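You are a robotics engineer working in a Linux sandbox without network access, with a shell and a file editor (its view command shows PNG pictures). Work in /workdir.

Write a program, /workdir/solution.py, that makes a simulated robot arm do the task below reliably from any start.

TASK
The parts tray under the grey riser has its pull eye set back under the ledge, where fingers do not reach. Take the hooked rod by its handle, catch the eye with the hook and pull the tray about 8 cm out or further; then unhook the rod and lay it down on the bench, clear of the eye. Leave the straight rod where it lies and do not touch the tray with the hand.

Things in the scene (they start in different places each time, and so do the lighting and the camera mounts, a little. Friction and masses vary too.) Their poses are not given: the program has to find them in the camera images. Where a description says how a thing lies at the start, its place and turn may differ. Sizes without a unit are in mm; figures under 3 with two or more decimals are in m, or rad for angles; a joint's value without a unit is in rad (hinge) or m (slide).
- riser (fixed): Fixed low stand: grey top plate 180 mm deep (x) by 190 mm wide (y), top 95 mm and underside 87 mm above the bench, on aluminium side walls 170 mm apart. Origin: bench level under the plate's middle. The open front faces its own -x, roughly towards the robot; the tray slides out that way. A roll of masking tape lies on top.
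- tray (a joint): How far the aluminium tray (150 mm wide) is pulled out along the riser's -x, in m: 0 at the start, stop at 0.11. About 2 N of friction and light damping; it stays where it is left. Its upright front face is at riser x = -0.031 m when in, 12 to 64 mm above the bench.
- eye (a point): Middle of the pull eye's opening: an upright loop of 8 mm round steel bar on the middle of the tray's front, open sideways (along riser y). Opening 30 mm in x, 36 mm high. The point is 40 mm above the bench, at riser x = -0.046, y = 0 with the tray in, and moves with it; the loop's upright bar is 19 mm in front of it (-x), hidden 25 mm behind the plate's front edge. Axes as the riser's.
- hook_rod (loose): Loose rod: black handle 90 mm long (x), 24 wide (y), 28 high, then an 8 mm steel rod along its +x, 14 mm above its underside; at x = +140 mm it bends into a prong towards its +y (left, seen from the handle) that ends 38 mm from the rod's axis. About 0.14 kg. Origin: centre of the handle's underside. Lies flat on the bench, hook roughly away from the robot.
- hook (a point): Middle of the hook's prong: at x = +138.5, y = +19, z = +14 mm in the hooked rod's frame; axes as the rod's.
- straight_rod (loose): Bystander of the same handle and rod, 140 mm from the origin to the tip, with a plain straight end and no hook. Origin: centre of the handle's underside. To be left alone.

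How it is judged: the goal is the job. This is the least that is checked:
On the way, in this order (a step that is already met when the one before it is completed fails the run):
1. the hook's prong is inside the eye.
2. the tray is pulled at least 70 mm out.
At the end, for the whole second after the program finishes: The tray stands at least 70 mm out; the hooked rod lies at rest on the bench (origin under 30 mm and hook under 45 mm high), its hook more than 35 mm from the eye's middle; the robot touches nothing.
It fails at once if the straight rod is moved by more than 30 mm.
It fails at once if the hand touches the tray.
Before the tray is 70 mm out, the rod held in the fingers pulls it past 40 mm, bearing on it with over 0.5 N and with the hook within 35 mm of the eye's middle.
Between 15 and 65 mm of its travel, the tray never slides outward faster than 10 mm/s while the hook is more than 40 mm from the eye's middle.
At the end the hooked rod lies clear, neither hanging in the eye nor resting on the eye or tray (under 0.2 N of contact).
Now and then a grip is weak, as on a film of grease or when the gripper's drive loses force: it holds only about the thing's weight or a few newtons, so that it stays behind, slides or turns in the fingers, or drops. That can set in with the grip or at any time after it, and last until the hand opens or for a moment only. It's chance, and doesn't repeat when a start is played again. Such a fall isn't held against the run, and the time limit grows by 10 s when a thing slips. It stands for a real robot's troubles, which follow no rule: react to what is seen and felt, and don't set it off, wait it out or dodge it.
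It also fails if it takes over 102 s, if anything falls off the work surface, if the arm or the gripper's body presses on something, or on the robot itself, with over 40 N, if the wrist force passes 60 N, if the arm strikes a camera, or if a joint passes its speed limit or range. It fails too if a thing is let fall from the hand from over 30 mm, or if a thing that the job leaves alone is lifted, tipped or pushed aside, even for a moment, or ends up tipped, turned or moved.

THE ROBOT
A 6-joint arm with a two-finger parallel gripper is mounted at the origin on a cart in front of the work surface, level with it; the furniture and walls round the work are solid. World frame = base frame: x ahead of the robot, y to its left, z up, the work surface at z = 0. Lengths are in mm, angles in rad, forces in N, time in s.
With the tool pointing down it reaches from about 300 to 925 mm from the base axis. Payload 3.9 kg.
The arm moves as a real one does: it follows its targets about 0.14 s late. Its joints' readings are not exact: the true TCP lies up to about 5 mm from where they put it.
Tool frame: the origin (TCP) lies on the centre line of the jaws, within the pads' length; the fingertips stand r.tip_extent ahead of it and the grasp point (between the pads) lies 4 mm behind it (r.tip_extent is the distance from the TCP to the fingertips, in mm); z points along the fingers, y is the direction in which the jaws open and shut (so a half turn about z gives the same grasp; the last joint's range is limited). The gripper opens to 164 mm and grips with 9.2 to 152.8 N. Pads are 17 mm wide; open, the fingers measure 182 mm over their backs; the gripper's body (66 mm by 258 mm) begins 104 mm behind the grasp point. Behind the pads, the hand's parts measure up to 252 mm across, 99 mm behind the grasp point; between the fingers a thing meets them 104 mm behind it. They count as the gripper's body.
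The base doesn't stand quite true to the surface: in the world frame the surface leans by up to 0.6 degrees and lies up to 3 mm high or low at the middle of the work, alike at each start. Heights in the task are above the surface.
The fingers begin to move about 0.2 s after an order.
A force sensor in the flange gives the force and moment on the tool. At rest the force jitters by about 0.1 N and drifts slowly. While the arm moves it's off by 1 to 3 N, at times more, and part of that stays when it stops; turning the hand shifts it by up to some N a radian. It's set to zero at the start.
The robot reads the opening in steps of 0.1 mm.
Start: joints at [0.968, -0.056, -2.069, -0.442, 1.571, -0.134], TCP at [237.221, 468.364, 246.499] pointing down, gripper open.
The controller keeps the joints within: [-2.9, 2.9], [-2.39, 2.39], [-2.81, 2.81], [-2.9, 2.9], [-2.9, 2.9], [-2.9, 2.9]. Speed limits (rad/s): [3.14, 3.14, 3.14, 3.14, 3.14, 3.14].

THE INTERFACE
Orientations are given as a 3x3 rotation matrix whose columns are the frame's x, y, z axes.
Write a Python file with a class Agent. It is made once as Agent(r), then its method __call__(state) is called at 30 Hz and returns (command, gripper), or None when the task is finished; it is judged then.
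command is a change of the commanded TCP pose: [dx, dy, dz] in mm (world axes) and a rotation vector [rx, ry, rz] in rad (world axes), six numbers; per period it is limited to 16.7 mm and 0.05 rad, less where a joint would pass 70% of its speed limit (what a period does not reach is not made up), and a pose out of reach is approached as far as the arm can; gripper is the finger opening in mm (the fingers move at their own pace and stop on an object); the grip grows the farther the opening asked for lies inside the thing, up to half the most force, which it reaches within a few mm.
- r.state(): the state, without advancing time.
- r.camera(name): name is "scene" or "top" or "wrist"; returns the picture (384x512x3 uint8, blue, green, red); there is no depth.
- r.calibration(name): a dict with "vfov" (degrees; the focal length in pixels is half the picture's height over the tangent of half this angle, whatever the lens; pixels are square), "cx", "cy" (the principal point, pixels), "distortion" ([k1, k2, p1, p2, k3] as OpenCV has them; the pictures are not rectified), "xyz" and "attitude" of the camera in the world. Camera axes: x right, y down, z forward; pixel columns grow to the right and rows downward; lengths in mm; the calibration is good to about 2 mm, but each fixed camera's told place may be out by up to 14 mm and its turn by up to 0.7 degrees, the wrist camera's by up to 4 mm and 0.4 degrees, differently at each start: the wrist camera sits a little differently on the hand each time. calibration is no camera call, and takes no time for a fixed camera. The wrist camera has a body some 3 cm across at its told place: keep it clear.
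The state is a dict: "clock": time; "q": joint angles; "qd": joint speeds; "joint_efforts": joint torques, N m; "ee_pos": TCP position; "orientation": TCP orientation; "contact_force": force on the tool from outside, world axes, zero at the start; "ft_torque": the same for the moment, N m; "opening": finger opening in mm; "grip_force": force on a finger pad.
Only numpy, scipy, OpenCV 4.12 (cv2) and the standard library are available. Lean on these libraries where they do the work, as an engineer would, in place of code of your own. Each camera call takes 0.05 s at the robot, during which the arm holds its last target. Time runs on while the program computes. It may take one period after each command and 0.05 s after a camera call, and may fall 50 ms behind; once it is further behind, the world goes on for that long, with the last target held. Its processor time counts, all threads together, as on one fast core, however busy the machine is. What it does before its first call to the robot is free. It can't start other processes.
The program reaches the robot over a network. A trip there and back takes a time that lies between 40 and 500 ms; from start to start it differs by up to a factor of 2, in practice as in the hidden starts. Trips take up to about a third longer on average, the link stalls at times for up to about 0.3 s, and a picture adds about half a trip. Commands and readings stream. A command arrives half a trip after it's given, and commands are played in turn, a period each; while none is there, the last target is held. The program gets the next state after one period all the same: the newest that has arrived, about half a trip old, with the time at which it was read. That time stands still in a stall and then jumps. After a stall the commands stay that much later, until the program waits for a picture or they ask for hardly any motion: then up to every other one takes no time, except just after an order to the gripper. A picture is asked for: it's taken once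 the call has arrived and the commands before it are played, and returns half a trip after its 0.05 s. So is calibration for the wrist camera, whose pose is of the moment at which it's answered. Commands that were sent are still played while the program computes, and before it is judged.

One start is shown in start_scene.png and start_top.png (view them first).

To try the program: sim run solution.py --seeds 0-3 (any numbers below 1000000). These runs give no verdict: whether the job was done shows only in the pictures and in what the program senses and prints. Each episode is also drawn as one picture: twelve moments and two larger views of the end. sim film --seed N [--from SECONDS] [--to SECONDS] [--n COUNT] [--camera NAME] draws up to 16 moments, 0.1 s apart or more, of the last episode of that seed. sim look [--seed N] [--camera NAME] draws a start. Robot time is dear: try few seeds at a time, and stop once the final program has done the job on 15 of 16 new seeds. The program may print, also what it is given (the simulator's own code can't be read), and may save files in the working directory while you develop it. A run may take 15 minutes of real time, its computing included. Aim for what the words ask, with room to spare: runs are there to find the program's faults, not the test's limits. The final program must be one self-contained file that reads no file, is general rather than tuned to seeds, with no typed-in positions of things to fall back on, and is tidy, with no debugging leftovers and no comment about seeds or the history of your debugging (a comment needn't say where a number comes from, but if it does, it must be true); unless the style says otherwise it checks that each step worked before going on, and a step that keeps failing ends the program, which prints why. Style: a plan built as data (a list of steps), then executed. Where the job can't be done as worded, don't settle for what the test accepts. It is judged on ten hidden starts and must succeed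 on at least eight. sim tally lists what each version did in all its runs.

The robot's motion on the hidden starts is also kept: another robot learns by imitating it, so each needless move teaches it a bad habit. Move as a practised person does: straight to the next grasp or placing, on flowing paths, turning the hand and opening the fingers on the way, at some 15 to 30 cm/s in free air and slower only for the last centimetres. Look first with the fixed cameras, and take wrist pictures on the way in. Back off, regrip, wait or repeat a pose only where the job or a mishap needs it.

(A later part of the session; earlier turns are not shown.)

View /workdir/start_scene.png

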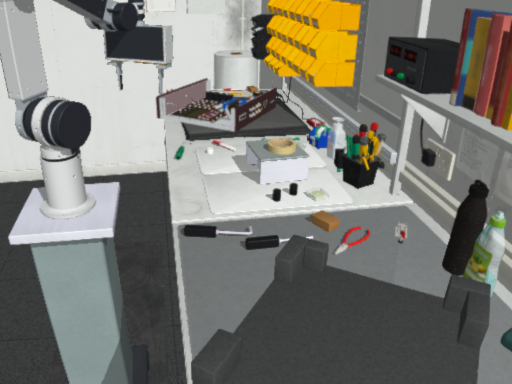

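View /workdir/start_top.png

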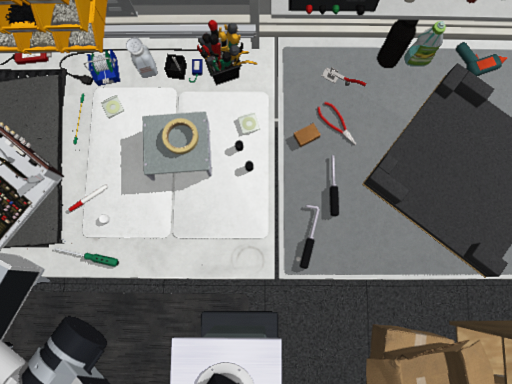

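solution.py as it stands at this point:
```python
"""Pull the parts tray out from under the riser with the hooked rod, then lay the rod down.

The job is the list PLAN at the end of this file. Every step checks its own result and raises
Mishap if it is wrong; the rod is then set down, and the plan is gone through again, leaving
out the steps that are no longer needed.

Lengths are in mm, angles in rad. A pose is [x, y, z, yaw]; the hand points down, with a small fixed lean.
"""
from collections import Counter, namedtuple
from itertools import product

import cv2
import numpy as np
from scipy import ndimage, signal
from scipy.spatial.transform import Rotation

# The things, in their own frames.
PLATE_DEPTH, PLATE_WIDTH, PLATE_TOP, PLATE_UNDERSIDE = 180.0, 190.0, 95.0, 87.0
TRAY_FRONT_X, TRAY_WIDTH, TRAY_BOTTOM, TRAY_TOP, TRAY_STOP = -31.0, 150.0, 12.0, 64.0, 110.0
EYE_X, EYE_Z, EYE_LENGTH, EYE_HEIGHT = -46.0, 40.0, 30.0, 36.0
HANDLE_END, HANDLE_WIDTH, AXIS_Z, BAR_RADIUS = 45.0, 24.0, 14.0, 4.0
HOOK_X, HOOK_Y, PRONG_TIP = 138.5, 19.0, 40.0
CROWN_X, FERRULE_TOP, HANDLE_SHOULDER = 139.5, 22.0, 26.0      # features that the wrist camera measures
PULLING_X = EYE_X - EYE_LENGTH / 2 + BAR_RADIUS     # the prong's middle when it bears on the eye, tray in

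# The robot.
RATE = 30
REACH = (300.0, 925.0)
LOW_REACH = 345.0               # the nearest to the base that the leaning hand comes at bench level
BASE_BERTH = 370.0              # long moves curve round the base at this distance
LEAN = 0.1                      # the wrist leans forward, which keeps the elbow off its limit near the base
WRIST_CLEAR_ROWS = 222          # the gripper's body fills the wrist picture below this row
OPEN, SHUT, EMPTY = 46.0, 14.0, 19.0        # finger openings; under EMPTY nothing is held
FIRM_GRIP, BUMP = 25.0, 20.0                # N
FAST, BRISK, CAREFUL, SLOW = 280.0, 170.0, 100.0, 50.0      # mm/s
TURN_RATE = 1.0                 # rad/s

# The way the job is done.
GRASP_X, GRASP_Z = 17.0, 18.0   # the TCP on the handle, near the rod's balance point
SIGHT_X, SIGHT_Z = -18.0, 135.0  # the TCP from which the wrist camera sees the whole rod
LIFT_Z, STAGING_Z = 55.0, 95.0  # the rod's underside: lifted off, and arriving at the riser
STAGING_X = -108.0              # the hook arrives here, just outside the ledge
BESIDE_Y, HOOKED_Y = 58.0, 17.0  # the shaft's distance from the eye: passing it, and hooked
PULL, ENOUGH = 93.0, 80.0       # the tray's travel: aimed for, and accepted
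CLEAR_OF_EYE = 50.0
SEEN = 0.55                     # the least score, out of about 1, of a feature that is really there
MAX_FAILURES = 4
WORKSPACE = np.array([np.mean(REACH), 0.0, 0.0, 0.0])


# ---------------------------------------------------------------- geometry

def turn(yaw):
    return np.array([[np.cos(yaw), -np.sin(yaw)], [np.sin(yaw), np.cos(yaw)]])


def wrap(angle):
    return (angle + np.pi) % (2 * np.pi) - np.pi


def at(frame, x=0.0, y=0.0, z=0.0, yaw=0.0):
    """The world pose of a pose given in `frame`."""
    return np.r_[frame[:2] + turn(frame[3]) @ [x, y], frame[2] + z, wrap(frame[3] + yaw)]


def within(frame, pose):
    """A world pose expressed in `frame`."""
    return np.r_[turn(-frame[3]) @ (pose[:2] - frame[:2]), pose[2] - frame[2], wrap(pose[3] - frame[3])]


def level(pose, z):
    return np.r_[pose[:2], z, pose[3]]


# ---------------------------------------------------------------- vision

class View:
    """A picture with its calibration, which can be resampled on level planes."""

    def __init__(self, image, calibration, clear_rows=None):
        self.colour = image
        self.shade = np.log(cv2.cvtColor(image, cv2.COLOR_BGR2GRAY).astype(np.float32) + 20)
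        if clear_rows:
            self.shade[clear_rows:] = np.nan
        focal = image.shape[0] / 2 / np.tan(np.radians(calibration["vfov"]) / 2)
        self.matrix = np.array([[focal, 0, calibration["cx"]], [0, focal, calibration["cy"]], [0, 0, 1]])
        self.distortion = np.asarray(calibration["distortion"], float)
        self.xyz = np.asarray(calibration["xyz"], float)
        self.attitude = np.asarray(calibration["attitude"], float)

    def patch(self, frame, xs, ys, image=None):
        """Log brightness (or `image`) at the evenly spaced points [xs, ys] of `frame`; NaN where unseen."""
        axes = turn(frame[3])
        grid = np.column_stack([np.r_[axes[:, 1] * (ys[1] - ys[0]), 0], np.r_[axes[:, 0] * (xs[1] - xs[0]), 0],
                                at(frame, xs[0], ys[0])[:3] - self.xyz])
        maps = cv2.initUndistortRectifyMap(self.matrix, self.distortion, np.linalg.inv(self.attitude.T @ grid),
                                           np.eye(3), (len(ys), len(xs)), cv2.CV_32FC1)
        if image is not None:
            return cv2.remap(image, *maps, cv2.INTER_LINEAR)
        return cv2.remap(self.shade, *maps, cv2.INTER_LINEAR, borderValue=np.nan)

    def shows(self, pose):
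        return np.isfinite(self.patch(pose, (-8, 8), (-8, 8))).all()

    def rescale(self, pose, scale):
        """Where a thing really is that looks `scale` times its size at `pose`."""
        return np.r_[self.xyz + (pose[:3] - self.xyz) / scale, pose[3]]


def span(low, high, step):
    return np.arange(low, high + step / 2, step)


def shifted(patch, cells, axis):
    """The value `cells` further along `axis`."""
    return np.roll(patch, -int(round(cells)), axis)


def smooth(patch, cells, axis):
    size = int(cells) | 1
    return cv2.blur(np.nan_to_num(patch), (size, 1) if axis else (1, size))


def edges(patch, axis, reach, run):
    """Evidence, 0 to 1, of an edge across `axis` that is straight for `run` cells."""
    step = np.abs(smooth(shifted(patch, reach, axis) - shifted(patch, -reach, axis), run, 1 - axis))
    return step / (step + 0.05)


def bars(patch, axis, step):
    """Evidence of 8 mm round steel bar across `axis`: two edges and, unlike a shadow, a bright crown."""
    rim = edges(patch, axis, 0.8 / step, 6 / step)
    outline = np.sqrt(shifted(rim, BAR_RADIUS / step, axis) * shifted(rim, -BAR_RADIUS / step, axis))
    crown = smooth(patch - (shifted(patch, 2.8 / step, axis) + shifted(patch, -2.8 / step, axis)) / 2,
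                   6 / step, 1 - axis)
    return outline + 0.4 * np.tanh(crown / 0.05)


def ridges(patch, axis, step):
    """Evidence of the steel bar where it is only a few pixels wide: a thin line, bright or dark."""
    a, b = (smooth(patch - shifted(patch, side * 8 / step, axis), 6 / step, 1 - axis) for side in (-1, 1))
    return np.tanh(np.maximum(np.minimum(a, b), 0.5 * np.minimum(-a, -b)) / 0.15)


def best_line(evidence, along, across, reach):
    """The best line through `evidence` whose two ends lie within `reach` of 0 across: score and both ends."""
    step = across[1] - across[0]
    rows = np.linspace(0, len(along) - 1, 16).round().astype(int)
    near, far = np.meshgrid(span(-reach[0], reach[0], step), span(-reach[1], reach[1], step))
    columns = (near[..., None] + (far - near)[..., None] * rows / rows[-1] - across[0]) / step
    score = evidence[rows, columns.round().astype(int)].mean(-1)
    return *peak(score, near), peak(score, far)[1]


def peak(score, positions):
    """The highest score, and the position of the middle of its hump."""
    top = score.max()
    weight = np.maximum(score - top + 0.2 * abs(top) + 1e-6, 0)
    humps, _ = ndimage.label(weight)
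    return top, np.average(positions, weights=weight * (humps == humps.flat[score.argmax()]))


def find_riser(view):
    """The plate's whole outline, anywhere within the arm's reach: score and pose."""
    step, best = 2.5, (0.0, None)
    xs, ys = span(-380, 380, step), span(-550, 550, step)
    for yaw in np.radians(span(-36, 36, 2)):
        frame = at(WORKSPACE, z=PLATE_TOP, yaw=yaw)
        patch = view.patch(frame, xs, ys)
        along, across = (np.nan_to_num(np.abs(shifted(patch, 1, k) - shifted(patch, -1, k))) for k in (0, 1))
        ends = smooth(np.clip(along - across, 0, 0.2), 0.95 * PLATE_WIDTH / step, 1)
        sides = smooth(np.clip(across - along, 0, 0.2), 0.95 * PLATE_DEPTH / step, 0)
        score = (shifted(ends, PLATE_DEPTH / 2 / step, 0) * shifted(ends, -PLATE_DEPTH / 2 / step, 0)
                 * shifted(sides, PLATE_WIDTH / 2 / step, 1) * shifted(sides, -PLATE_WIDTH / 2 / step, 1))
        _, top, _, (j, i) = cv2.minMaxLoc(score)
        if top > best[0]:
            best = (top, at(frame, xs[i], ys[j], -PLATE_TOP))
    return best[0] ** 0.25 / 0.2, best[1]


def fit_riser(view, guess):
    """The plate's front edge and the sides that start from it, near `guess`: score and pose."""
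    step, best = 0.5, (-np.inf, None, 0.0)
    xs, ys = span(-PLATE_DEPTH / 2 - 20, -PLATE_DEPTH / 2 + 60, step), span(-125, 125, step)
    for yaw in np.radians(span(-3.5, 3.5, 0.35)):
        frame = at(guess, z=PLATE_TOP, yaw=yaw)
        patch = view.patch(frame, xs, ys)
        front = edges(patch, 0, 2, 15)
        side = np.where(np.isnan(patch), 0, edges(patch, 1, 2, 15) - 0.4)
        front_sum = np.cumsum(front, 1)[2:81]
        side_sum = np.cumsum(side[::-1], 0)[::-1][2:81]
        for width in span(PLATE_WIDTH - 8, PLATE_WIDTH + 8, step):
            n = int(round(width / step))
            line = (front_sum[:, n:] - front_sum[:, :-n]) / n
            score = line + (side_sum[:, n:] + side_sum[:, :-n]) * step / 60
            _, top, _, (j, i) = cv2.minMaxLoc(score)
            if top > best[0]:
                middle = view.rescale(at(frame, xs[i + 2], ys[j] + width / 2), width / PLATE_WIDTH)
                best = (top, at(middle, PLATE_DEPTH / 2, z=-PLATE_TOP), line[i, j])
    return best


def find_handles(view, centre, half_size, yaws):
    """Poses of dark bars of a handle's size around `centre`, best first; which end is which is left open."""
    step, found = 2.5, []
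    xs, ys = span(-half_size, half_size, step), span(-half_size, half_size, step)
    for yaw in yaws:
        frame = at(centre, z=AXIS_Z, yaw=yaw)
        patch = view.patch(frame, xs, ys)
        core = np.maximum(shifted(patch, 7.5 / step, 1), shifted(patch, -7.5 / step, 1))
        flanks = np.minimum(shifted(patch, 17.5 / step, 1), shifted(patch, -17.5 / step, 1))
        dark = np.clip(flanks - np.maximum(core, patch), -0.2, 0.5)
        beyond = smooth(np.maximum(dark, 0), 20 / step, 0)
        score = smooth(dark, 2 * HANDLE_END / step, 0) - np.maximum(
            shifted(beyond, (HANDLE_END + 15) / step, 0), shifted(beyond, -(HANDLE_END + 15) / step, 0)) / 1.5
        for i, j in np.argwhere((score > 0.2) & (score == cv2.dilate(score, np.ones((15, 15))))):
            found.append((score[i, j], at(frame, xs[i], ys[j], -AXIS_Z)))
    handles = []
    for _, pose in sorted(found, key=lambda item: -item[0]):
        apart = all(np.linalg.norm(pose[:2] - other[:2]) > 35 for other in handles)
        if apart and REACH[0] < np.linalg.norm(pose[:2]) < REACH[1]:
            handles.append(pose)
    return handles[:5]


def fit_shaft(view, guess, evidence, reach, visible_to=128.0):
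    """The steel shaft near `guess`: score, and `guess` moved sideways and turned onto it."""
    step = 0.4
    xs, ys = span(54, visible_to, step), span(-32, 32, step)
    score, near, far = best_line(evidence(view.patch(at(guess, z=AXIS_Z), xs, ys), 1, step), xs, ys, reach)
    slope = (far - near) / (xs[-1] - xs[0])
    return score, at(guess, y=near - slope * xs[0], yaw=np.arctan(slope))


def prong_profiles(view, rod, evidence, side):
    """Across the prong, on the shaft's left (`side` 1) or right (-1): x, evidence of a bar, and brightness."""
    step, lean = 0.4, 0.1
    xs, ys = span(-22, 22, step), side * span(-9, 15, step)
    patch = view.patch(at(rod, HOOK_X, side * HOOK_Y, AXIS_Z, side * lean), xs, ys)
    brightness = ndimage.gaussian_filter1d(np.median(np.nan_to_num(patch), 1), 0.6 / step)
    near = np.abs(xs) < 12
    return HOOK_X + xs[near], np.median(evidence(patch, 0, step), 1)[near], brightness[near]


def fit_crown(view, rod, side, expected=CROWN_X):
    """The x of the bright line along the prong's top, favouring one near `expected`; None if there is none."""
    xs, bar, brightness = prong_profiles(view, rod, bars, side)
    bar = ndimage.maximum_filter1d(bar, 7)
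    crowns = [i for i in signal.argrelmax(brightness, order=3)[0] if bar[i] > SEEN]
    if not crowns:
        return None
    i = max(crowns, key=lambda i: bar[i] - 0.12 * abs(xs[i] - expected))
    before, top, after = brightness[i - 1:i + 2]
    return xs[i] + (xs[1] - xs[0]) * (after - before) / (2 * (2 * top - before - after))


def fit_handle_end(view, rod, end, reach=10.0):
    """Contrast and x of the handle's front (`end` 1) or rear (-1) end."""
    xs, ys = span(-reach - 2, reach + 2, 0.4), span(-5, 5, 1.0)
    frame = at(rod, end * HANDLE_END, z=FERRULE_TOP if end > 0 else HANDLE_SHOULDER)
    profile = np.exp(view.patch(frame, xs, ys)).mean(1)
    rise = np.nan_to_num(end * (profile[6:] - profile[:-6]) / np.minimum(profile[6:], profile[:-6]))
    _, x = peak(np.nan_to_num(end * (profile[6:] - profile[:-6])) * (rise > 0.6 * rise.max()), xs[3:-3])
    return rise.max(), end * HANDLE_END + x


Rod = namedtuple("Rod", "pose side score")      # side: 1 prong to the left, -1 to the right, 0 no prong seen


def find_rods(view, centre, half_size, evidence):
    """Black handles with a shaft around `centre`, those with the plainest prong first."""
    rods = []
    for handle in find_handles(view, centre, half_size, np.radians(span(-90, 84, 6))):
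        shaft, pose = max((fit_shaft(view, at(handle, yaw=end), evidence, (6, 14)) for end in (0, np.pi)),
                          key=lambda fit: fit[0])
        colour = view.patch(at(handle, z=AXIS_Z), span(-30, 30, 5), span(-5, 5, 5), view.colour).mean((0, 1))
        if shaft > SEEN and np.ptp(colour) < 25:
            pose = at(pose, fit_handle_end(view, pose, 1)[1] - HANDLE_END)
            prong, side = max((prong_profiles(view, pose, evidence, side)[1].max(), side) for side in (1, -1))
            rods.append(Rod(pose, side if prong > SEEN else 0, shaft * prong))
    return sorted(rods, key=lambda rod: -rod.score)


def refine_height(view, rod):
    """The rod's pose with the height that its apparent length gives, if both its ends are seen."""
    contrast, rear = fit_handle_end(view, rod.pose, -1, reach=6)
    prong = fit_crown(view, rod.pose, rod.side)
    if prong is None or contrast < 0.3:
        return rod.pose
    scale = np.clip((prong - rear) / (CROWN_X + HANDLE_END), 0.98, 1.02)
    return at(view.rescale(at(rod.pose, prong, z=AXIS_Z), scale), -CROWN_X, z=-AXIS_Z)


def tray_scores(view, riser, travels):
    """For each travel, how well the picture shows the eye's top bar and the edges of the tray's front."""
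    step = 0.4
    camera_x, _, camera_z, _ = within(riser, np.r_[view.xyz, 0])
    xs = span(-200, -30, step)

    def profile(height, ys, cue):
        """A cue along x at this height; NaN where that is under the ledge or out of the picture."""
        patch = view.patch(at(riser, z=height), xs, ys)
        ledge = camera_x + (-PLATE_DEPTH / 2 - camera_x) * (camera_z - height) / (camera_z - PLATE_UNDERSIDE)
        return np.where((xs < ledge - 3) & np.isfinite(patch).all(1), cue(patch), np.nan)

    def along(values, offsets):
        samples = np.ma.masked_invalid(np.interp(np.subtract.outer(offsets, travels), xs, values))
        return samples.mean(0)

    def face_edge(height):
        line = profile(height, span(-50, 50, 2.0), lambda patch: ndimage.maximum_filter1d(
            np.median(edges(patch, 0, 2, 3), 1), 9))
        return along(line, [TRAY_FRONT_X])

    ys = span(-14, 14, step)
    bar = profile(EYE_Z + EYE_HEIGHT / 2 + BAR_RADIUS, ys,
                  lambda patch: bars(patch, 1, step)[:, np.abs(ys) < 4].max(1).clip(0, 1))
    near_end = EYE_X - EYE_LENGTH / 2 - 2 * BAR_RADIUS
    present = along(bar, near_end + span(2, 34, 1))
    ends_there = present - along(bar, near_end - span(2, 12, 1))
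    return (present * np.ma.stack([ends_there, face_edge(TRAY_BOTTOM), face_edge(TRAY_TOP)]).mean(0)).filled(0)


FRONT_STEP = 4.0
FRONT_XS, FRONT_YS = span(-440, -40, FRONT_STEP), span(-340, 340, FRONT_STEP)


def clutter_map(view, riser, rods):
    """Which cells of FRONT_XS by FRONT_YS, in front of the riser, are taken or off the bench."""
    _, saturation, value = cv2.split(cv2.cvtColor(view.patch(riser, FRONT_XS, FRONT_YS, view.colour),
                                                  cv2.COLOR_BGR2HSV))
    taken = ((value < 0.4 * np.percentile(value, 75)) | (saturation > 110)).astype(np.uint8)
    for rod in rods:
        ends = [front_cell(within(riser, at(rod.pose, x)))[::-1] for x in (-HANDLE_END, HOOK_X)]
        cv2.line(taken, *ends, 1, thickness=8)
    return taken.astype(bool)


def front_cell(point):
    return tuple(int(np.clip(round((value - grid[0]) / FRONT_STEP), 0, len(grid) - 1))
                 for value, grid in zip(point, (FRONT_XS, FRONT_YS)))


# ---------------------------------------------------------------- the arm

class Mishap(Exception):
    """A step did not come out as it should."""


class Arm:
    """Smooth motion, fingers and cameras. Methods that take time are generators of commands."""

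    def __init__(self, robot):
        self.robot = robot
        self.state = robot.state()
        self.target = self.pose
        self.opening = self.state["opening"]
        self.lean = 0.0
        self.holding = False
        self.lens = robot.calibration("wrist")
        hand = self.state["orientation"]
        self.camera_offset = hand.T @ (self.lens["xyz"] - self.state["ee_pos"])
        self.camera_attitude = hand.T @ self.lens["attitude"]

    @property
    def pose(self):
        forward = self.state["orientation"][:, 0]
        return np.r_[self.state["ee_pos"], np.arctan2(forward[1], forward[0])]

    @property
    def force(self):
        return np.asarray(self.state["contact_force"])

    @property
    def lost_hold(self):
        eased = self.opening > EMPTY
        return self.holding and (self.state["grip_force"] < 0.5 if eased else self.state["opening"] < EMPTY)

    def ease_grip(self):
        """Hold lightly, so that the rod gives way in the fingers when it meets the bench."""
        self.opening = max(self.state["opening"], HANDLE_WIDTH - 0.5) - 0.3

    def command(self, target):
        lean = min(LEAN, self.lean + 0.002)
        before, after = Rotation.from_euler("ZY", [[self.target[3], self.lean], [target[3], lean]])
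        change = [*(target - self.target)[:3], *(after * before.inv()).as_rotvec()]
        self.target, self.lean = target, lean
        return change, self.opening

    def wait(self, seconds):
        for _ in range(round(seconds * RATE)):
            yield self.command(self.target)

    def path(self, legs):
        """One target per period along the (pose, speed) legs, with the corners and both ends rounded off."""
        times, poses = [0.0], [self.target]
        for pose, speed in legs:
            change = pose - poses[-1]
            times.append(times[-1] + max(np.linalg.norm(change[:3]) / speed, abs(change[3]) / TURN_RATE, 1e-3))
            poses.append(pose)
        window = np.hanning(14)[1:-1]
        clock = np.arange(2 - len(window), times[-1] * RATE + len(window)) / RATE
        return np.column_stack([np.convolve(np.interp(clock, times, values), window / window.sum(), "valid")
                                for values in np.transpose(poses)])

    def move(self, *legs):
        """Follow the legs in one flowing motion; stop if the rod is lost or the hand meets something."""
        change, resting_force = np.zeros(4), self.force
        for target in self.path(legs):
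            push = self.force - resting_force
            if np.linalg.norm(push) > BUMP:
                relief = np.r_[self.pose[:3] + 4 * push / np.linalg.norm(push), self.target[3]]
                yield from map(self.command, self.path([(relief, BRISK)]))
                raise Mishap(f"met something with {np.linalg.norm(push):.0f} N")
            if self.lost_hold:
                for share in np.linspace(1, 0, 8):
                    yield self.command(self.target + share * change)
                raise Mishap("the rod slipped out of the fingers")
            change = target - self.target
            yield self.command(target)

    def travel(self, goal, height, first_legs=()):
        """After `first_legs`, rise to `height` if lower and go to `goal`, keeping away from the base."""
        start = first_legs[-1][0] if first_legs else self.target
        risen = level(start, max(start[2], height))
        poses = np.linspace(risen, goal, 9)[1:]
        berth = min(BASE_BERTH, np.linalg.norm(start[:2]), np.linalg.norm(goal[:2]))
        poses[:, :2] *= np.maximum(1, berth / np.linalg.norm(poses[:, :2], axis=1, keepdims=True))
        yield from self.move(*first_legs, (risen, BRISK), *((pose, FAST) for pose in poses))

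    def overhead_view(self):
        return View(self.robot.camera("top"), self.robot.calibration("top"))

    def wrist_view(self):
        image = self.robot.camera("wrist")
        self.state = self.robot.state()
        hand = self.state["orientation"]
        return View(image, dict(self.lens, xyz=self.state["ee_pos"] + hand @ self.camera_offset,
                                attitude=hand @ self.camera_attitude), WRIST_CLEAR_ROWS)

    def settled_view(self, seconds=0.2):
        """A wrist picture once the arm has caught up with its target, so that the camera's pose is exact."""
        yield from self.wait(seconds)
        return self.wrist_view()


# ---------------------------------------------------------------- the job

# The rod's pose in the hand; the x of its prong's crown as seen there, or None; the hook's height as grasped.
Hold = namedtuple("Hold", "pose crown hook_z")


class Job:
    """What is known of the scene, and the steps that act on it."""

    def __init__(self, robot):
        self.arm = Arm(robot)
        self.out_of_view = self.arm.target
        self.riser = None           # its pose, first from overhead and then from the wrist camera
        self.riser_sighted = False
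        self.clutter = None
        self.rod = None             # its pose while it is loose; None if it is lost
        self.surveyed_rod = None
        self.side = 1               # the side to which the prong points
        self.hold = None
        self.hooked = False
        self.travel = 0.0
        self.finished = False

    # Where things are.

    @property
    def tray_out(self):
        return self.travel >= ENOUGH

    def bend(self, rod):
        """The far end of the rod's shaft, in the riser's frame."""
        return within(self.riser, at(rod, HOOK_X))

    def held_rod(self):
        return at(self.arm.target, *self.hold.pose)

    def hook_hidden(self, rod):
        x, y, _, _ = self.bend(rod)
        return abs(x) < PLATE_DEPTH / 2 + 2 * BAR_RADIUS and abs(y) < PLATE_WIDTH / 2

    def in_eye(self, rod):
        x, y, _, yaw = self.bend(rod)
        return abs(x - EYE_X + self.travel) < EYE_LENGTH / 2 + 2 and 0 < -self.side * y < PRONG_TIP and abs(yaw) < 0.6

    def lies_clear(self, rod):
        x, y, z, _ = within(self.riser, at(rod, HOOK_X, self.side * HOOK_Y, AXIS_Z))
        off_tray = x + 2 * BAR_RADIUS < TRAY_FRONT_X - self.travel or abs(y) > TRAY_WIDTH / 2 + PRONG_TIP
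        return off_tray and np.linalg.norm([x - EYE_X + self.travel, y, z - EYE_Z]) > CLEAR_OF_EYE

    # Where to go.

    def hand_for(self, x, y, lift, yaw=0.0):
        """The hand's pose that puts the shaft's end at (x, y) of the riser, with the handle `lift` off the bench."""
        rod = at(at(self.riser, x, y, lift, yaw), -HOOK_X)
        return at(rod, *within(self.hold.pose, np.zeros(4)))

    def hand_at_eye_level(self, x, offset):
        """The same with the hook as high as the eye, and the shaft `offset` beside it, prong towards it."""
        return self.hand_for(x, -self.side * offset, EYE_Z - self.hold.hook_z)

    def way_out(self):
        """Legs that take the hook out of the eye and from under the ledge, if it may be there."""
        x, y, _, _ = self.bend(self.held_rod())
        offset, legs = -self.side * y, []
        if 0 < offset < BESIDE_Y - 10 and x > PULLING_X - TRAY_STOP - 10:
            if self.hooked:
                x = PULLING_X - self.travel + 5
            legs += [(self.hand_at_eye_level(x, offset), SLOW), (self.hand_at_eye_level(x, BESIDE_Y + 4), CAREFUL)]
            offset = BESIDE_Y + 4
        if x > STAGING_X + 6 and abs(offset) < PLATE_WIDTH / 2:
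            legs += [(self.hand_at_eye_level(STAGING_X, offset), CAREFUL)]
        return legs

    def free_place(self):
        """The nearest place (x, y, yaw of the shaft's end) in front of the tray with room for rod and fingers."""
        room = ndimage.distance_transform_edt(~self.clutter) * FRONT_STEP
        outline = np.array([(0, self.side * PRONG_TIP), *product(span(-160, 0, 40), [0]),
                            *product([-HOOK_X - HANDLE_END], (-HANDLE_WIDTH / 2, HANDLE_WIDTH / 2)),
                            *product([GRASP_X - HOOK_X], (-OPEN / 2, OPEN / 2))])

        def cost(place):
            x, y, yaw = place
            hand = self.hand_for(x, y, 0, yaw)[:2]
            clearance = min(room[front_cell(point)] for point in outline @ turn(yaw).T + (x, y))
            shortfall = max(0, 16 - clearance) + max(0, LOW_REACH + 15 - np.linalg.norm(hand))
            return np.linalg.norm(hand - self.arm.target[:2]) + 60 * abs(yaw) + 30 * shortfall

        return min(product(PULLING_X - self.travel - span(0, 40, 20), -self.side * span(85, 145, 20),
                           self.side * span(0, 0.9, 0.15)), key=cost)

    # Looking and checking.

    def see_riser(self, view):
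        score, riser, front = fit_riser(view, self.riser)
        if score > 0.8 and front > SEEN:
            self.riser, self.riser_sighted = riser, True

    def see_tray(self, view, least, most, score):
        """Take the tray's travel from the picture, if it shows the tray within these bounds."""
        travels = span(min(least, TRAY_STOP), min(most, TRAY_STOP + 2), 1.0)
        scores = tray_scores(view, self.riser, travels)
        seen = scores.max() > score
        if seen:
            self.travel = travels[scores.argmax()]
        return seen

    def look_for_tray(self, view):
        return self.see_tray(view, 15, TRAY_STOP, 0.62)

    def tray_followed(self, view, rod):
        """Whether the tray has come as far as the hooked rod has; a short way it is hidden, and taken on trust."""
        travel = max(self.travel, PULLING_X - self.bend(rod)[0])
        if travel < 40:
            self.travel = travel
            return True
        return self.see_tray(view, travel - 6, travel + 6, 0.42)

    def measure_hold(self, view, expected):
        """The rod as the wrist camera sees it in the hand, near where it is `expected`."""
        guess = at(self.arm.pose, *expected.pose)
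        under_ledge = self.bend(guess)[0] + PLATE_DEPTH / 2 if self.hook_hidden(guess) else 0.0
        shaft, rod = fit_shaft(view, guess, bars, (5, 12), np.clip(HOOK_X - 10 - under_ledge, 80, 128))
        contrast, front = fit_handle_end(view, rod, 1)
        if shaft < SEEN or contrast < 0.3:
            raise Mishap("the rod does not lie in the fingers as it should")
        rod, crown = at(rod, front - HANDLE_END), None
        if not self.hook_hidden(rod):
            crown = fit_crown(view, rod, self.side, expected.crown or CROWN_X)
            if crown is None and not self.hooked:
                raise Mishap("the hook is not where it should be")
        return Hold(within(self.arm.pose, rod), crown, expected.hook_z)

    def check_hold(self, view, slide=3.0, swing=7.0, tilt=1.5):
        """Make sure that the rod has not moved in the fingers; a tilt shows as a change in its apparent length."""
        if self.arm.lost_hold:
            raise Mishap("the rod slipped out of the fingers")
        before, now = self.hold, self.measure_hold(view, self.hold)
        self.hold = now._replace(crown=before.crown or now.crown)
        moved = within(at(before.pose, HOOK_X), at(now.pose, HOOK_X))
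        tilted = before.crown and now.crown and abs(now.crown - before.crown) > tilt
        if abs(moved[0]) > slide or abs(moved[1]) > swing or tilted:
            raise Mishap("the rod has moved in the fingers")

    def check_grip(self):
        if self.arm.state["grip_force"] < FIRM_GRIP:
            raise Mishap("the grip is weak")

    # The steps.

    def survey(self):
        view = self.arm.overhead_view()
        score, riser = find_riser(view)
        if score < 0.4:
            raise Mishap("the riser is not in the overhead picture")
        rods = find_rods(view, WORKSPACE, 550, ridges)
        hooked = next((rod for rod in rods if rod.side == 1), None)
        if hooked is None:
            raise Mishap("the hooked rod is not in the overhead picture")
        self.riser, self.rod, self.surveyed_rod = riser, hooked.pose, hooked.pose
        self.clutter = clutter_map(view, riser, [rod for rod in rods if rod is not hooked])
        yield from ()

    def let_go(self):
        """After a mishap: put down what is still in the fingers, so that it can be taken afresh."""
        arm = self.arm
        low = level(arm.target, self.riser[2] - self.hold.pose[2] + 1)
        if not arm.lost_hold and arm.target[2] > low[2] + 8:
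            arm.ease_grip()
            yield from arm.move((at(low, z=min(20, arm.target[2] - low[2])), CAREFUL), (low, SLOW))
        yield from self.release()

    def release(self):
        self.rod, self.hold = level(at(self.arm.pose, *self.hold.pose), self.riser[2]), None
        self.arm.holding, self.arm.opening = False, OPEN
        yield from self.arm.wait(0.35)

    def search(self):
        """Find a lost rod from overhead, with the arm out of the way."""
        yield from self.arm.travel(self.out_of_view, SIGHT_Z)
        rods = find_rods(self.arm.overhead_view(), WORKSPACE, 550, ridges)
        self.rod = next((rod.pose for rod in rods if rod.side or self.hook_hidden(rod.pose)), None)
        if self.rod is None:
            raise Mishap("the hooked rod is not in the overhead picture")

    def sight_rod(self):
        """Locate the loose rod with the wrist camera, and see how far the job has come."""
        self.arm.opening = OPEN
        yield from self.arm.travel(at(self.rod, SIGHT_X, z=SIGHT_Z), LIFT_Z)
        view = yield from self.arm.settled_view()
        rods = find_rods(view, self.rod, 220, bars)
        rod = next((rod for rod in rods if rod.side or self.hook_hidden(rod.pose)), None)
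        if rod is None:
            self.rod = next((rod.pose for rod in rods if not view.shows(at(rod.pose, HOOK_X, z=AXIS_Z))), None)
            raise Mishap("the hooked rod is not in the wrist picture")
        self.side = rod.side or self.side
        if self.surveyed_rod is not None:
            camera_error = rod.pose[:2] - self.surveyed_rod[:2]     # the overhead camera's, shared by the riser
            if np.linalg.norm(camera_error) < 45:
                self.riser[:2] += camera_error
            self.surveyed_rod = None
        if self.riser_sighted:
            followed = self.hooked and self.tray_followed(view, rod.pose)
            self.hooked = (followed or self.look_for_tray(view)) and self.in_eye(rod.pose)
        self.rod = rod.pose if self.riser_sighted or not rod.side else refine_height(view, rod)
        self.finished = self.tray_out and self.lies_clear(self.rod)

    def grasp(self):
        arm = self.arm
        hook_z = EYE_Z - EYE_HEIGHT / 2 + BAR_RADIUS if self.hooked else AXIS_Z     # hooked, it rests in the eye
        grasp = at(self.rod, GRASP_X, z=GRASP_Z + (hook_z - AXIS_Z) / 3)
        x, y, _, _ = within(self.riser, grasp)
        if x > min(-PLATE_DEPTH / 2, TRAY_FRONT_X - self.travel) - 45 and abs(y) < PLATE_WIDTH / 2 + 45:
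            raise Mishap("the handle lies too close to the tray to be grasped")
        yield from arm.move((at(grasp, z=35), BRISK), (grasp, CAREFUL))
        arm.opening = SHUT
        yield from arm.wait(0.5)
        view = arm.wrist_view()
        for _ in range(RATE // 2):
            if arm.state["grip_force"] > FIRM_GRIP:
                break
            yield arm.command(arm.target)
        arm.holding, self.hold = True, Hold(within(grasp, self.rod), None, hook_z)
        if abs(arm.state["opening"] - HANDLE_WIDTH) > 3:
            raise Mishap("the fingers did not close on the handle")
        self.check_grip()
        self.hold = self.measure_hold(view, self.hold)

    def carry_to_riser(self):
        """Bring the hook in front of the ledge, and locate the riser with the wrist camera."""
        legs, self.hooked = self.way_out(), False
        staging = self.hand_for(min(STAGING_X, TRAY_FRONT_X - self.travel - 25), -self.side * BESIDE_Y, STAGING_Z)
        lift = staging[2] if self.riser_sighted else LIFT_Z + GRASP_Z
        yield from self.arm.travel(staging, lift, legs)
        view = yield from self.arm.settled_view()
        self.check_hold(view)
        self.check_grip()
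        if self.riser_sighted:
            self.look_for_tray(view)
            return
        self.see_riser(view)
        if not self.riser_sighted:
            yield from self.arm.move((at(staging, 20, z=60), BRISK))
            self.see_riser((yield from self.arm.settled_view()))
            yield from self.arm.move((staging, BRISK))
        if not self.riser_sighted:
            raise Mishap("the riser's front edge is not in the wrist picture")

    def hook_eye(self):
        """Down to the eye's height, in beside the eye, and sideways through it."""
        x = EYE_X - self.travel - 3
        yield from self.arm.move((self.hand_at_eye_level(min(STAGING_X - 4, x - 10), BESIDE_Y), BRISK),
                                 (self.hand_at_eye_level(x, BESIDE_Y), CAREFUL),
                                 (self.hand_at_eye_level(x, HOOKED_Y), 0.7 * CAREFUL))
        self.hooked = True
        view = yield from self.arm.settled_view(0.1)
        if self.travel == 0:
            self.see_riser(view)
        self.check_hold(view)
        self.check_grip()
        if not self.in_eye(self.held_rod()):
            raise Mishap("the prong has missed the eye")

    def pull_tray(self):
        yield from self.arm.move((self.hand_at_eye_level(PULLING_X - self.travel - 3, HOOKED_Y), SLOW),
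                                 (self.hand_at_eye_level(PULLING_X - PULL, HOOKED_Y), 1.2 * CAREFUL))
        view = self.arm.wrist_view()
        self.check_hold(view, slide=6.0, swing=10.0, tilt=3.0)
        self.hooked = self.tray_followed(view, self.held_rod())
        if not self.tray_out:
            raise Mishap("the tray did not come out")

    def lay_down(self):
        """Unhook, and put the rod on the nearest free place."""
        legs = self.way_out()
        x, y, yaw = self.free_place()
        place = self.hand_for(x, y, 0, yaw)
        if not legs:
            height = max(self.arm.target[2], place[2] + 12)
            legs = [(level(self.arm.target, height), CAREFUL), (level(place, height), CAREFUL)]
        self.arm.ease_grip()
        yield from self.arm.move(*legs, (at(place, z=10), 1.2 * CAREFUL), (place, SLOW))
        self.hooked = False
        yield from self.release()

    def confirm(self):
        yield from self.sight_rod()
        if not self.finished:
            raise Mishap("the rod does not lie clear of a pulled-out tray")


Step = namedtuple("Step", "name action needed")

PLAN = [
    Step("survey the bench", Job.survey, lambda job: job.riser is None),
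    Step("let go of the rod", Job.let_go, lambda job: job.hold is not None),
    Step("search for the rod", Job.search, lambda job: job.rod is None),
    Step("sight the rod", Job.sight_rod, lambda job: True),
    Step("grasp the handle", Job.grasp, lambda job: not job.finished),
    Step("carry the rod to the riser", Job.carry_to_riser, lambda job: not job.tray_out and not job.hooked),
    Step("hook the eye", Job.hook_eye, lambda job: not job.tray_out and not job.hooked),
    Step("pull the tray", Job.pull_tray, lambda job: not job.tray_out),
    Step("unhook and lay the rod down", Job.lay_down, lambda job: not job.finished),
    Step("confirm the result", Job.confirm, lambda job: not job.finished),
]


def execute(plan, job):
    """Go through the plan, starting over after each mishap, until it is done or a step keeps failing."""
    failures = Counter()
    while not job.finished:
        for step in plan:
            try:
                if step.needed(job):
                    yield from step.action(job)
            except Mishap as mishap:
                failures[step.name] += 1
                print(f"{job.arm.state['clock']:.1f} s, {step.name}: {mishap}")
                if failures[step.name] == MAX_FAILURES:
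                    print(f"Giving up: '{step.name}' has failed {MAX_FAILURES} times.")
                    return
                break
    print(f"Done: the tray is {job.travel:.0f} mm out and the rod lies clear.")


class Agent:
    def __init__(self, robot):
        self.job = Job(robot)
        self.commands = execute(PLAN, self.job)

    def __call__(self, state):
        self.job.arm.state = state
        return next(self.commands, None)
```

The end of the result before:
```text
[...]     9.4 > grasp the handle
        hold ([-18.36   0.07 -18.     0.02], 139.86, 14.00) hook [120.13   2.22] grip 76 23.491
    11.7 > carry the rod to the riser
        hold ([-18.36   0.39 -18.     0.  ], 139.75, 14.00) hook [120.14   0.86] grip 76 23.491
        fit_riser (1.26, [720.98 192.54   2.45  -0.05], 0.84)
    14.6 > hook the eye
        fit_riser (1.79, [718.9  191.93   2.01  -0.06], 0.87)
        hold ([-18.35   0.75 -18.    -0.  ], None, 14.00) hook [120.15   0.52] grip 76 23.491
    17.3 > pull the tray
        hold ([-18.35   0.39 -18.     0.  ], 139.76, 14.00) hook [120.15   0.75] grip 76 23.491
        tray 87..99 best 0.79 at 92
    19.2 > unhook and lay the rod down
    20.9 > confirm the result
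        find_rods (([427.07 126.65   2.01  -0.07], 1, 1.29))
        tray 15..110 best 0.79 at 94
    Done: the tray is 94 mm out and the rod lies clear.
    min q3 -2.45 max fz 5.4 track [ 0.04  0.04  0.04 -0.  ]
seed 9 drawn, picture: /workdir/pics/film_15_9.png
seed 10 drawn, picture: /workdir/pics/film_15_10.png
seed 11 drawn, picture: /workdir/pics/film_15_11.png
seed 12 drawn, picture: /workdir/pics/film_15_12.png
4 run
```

```bash
cd /workdir; for f in d/c*; do python3 - $f <<'E'
import sys,pickle
L=pickle.load(open(sys.argv[1],'rb'))['log']
print([(round(l[1]['clock'],1),round(l[1]['grip_force'],1)) for l in L if l[0][:4] in('gras','let ') and l[1]['opening']<25][:18:2], 'eased',min(l[1]['grip_force'] for l in L if l[0][:4]=='unho'))
E
done
python3 - <<'E'
s=open('solution.py').read()
def rep(a,b):
    global s
    assert s.count(a)==1,(s.count(a),a); s=s.replace(a,b)
rep("            if np.linalg.norm(push) > BUMP:","            if min(np.linalg.norm(push), np.linalg.norm(self.force)) > BUMP:")
rep('''    def way_out(self):''','''    def set_down(self, hand):
        """`hand` lowered until the rod just clears the bench, which is level with the riser's foot but
        cannot have fallen away from where the rod was taken by more than its greatest slope."""
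        lowest = self.rod[2] - BENCH_SLOPE * np.linalg.norm(hand[:2] - self.rod[:2])
        return level(hand, max(self.riser[2], lowest) - self.hold.pose[2] + 0.7)

    def way_out(self):''')
rep("low = level(arm.target, self.riser[2] - self.hold.pose[2] + 1)","low = self.set_down(arm.target)")
rep("place = self.hand_for(x, y, 0, yaw)","place = self.set_down(self.hand_for(x, y, 0, yaw))")
rep("# its pose while it is loose; None if it is lost","# where it last lay; None if it is lost")
rep("PULLING_X = EYE_X","BENCH_SLOPE = np.radians(0.6)\nPULLING_X = EYE_X")
rep("rod = next((rod for rod in rods if rod.side or self.hook_hidden(rod.pose)), None)\n        if rod is None","rod = next((rod for rod in rods if rod.score > 0.7 or self.hook_hidden(rod.pose)), None)\n        if rod is None")
open('solution.py','w').write(s)
E
cat > x4.py <<'E'
TAG='f'; TRACE=['find_rods','fit_riser']
import os
# (step, first period, periods, opening)
MODES={'lift':('carry',0,14,30.),'carry':('carry',32,8,30.),'pull':('pull',24,40,26.),'pull_short':('pull',18,8,25.),'unhook':('unhook',0,200,30.),'enter':('hook',14,8,30.)}
MODE='@@'; CNT=[0]
def FAULT(s,st,r):
    k,a,n,o=MODES[MODE]
    if r is None: return r
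    if CUR[1].startswith(k) and CNT[0]<a+n:
        CNT[0]+=1
        if CNT[0]>a: return r[0],o
    elif CNT[0]: CNT[0]=999
    return r
E
inj(){ (cat solution.py; sed "s/@@/$1/" x4.py; cat devtail.py) > dev.py; echo "=== $1"; sim run dev.py --seeds $2 | grep -v "hold (" | cut -c1-220; }
inj carry 13; inj pull 14; inj enter 15
```

```text
[] eased 23.997823297977448
[] eased 21.8630513548851
[] eased 28.741123974323273
[(7.0, 3.8), (7.1, 3.5), (7.2, 3.5), (7.2, 3.5), (7.3, 3.5), (7.4, 3.5), (7.5, 3.5), (7.5, 3.5), (7.6, 3.5)] eased 27.16552644968033
=== carry
seed 13: ran (25.76 s, 0.26 s of it while the program computed)
  peaks (forces smoothed over 0.04 s; joint_speed as a share of its limit): {'wrist_N': 5.48, 'joint_speed': 0.32}
  printed:
    0.2 > survey the bench
        find_rods (([ 512.34 -301.63    0.      0.12], 1, 0.93), ([ 551.48 -203.7     0.      0.29], 0, 0.06))
    0.2 > sight the rod
        find_rods (([ 501.39 -316.56    0.      0.14], 1, 1.20), ([ 541.24 -218.82    0.      0.31], 0, 0.39))
    5.0 > grasp the handle
    7.3 > carry the rod to the riser
    9.6 s, carry the rod to the riser: the rod slipped out of the fingers
    9.6 > let go of the rod
    9.9 > sight the rod
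        find_rods (([496.87 -91.81   0.    -0.16], 1, 1.15))
    11.3 > grasp the handle
    14.1 > carry the rod to the riser
        fit_riser (1.17, [716.2  126.12   1.84  -0.02], 0.80)
    16.2 > hook the eye
        fit_riser (1.68, [714.26 126.42   2.28  -0.02], 0.76)
    18.8 > pull the tray
        tray 87..99 best 0.64 at 92
    20.8 > unhook and lay the rod down
    22.5 > confirm the result
        find_rods (([425.1   50.2    2.28  -0.02], 1, 1.12))
        tray 15..110 best 0.74 at 92
    Done: the tray is 92 mm out and the rod lies clear.
    min q3 -2.482 max fz 5.6 track [-0.05 -0.06 -0.07 -0.  ]
seed 13 drawn, picture: /workdir/pics/film_16_13.png
1 run
=== pull
seed 14: ran (28.17 s, 0.35 s of it while the program computed)
  peaks (forces smoothed over 0.04 s; joint_speed as a share of its limit): {'wrist_N': 5.82, 'joint_speed': 0.36}
  printed:
    0.2 > survey the bench
        find_rods (([ 461.77 -264.78    0.     -0.25], 1, 0.90), ([ 512.5  -201.68    0.     -0.29], 0, 0.10))
    0.2 > sight the rod
        find_rods (([ 460.35 -285.72    0.     -0.3 ], 1, 1.01), ([ 482.38 -204.38    0.     -0.34], 0, 0.14), ([ 514.05 -219.18    0.     -0.29], 0, 0.07))
    5.1 > grasp the handle
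    7.6 > carry the rod to the riser
        fit_riser (1.06, [679.23  90.71   0.62   0.2 ], 0.80)
    10.2 > hook the eye
        fit_riser (1.88, [678.34  90.28   1.05   0.19], 0.87)
    13.0 > pull the tray
    15.1 s, pull the tray: the rod does not lie in the fingers as it should
    15.1 > let go of the rod
    15.4 s, let go of the rod: the rod slipped out of the fingers
    15.4 > let go of the rod
    15.8 > sight the rod
        find_rods (([446.37  37.5    1.05   0.16], 0, 0.00))
    17.4 s, sight the rod: the hooked rod is not in the wrist picture
    17.4 > sight the rod
        find_rods (([445.85  37.85   1.05   0.16], 1, 1.20), ([ 514.69 -168.69    1.05    0.  ], 0, 0.08))
        tray 37..49 best 0.41 at 46
        tray 15..110 best 0.65 at 56
    18.9 > grasp the handle
    21.3 > pull the tray
        tray 87..99 best 0.76 at 89
    23.1 > unhook and lay the rod down
    24.8 > confirm the result
        find_rods (([418.35 -46.28   1.05   0.19], 1, 1.20))
        tray 15..110 best 0.68 at 89
    Done: the tray is 89 mm out and the rod lies clear.
    min q3 -2.552 max fz 6.1 track [-0.01  0.19  0.11 -0.  ]
seed 14 drawn, picture: /workdir/pics/film_17_14.png
1 run
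=== enter
seed 15: ran (26.97 s, 0.53 s of it while the program computed)
  peaks (forces smoothed over 0.04 s; joint_speed as a share of its limit): {'wrist_N': 5.44, 'joint_speed': 0.41}
  printed:
    0.1 > survey the bench
        find_rods (([ 411.33 -262.99    0.     -0.21], 1, 0.87), ([ 501.98 -345.24    0.     -0.1 ], 0, 0.04), ([710.52 548.54   0.     0.01], 0, 0.02))
    0.1 > sight the rod
        find_rods (([ 411.76 -268.18    0.     -0.22], 1, 1.26))
    4.6 > grasp the handle
    7.0 > carry the rod to the riser
        fit_riser (1.19, [642.94 193.12   1.84  -0.1 ], 0.84)
    9.8 > hook the eye
    11.5 s, hook the eye: the rod slipped out of the fingers
    11.5 > let go of the rod
    11.8 > sight the rod
        find_rods (([398.88 147.82   1.84  -0.07], 1, 1.09))
        tray 15..110 best 0.03 at 55
    13.2 > grasp the handle
    15.3 > carry the rod to the riser
        tray 15..110 best 0.07 at 48
    17.0 > hook the eye
        fit_riser (1.75, [640.35 192.41   1.84  -0.11], 0.88)
    19.6 > pull the tray
        tray 87..99 best 0.77 at 92
    21.4 > unhook and lay the rod down
    24.0 > confirm the result
        find_rods (([387.05  25.54   1.84   0.8 ], 1, 1.17), ([406.83  44.43   1.84   0.81], 0, 0.25))
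        tray 15..110 best 0.00 at 15
    Done: the tray is 92 mm out and the rod lies clear.
    min q3 -2.636 max fz 6.0 track [-0.1   0.24  0.    0.  ]
seed 15 drawn, picture: /workdir/pics/film_18_15.png
1 run
```

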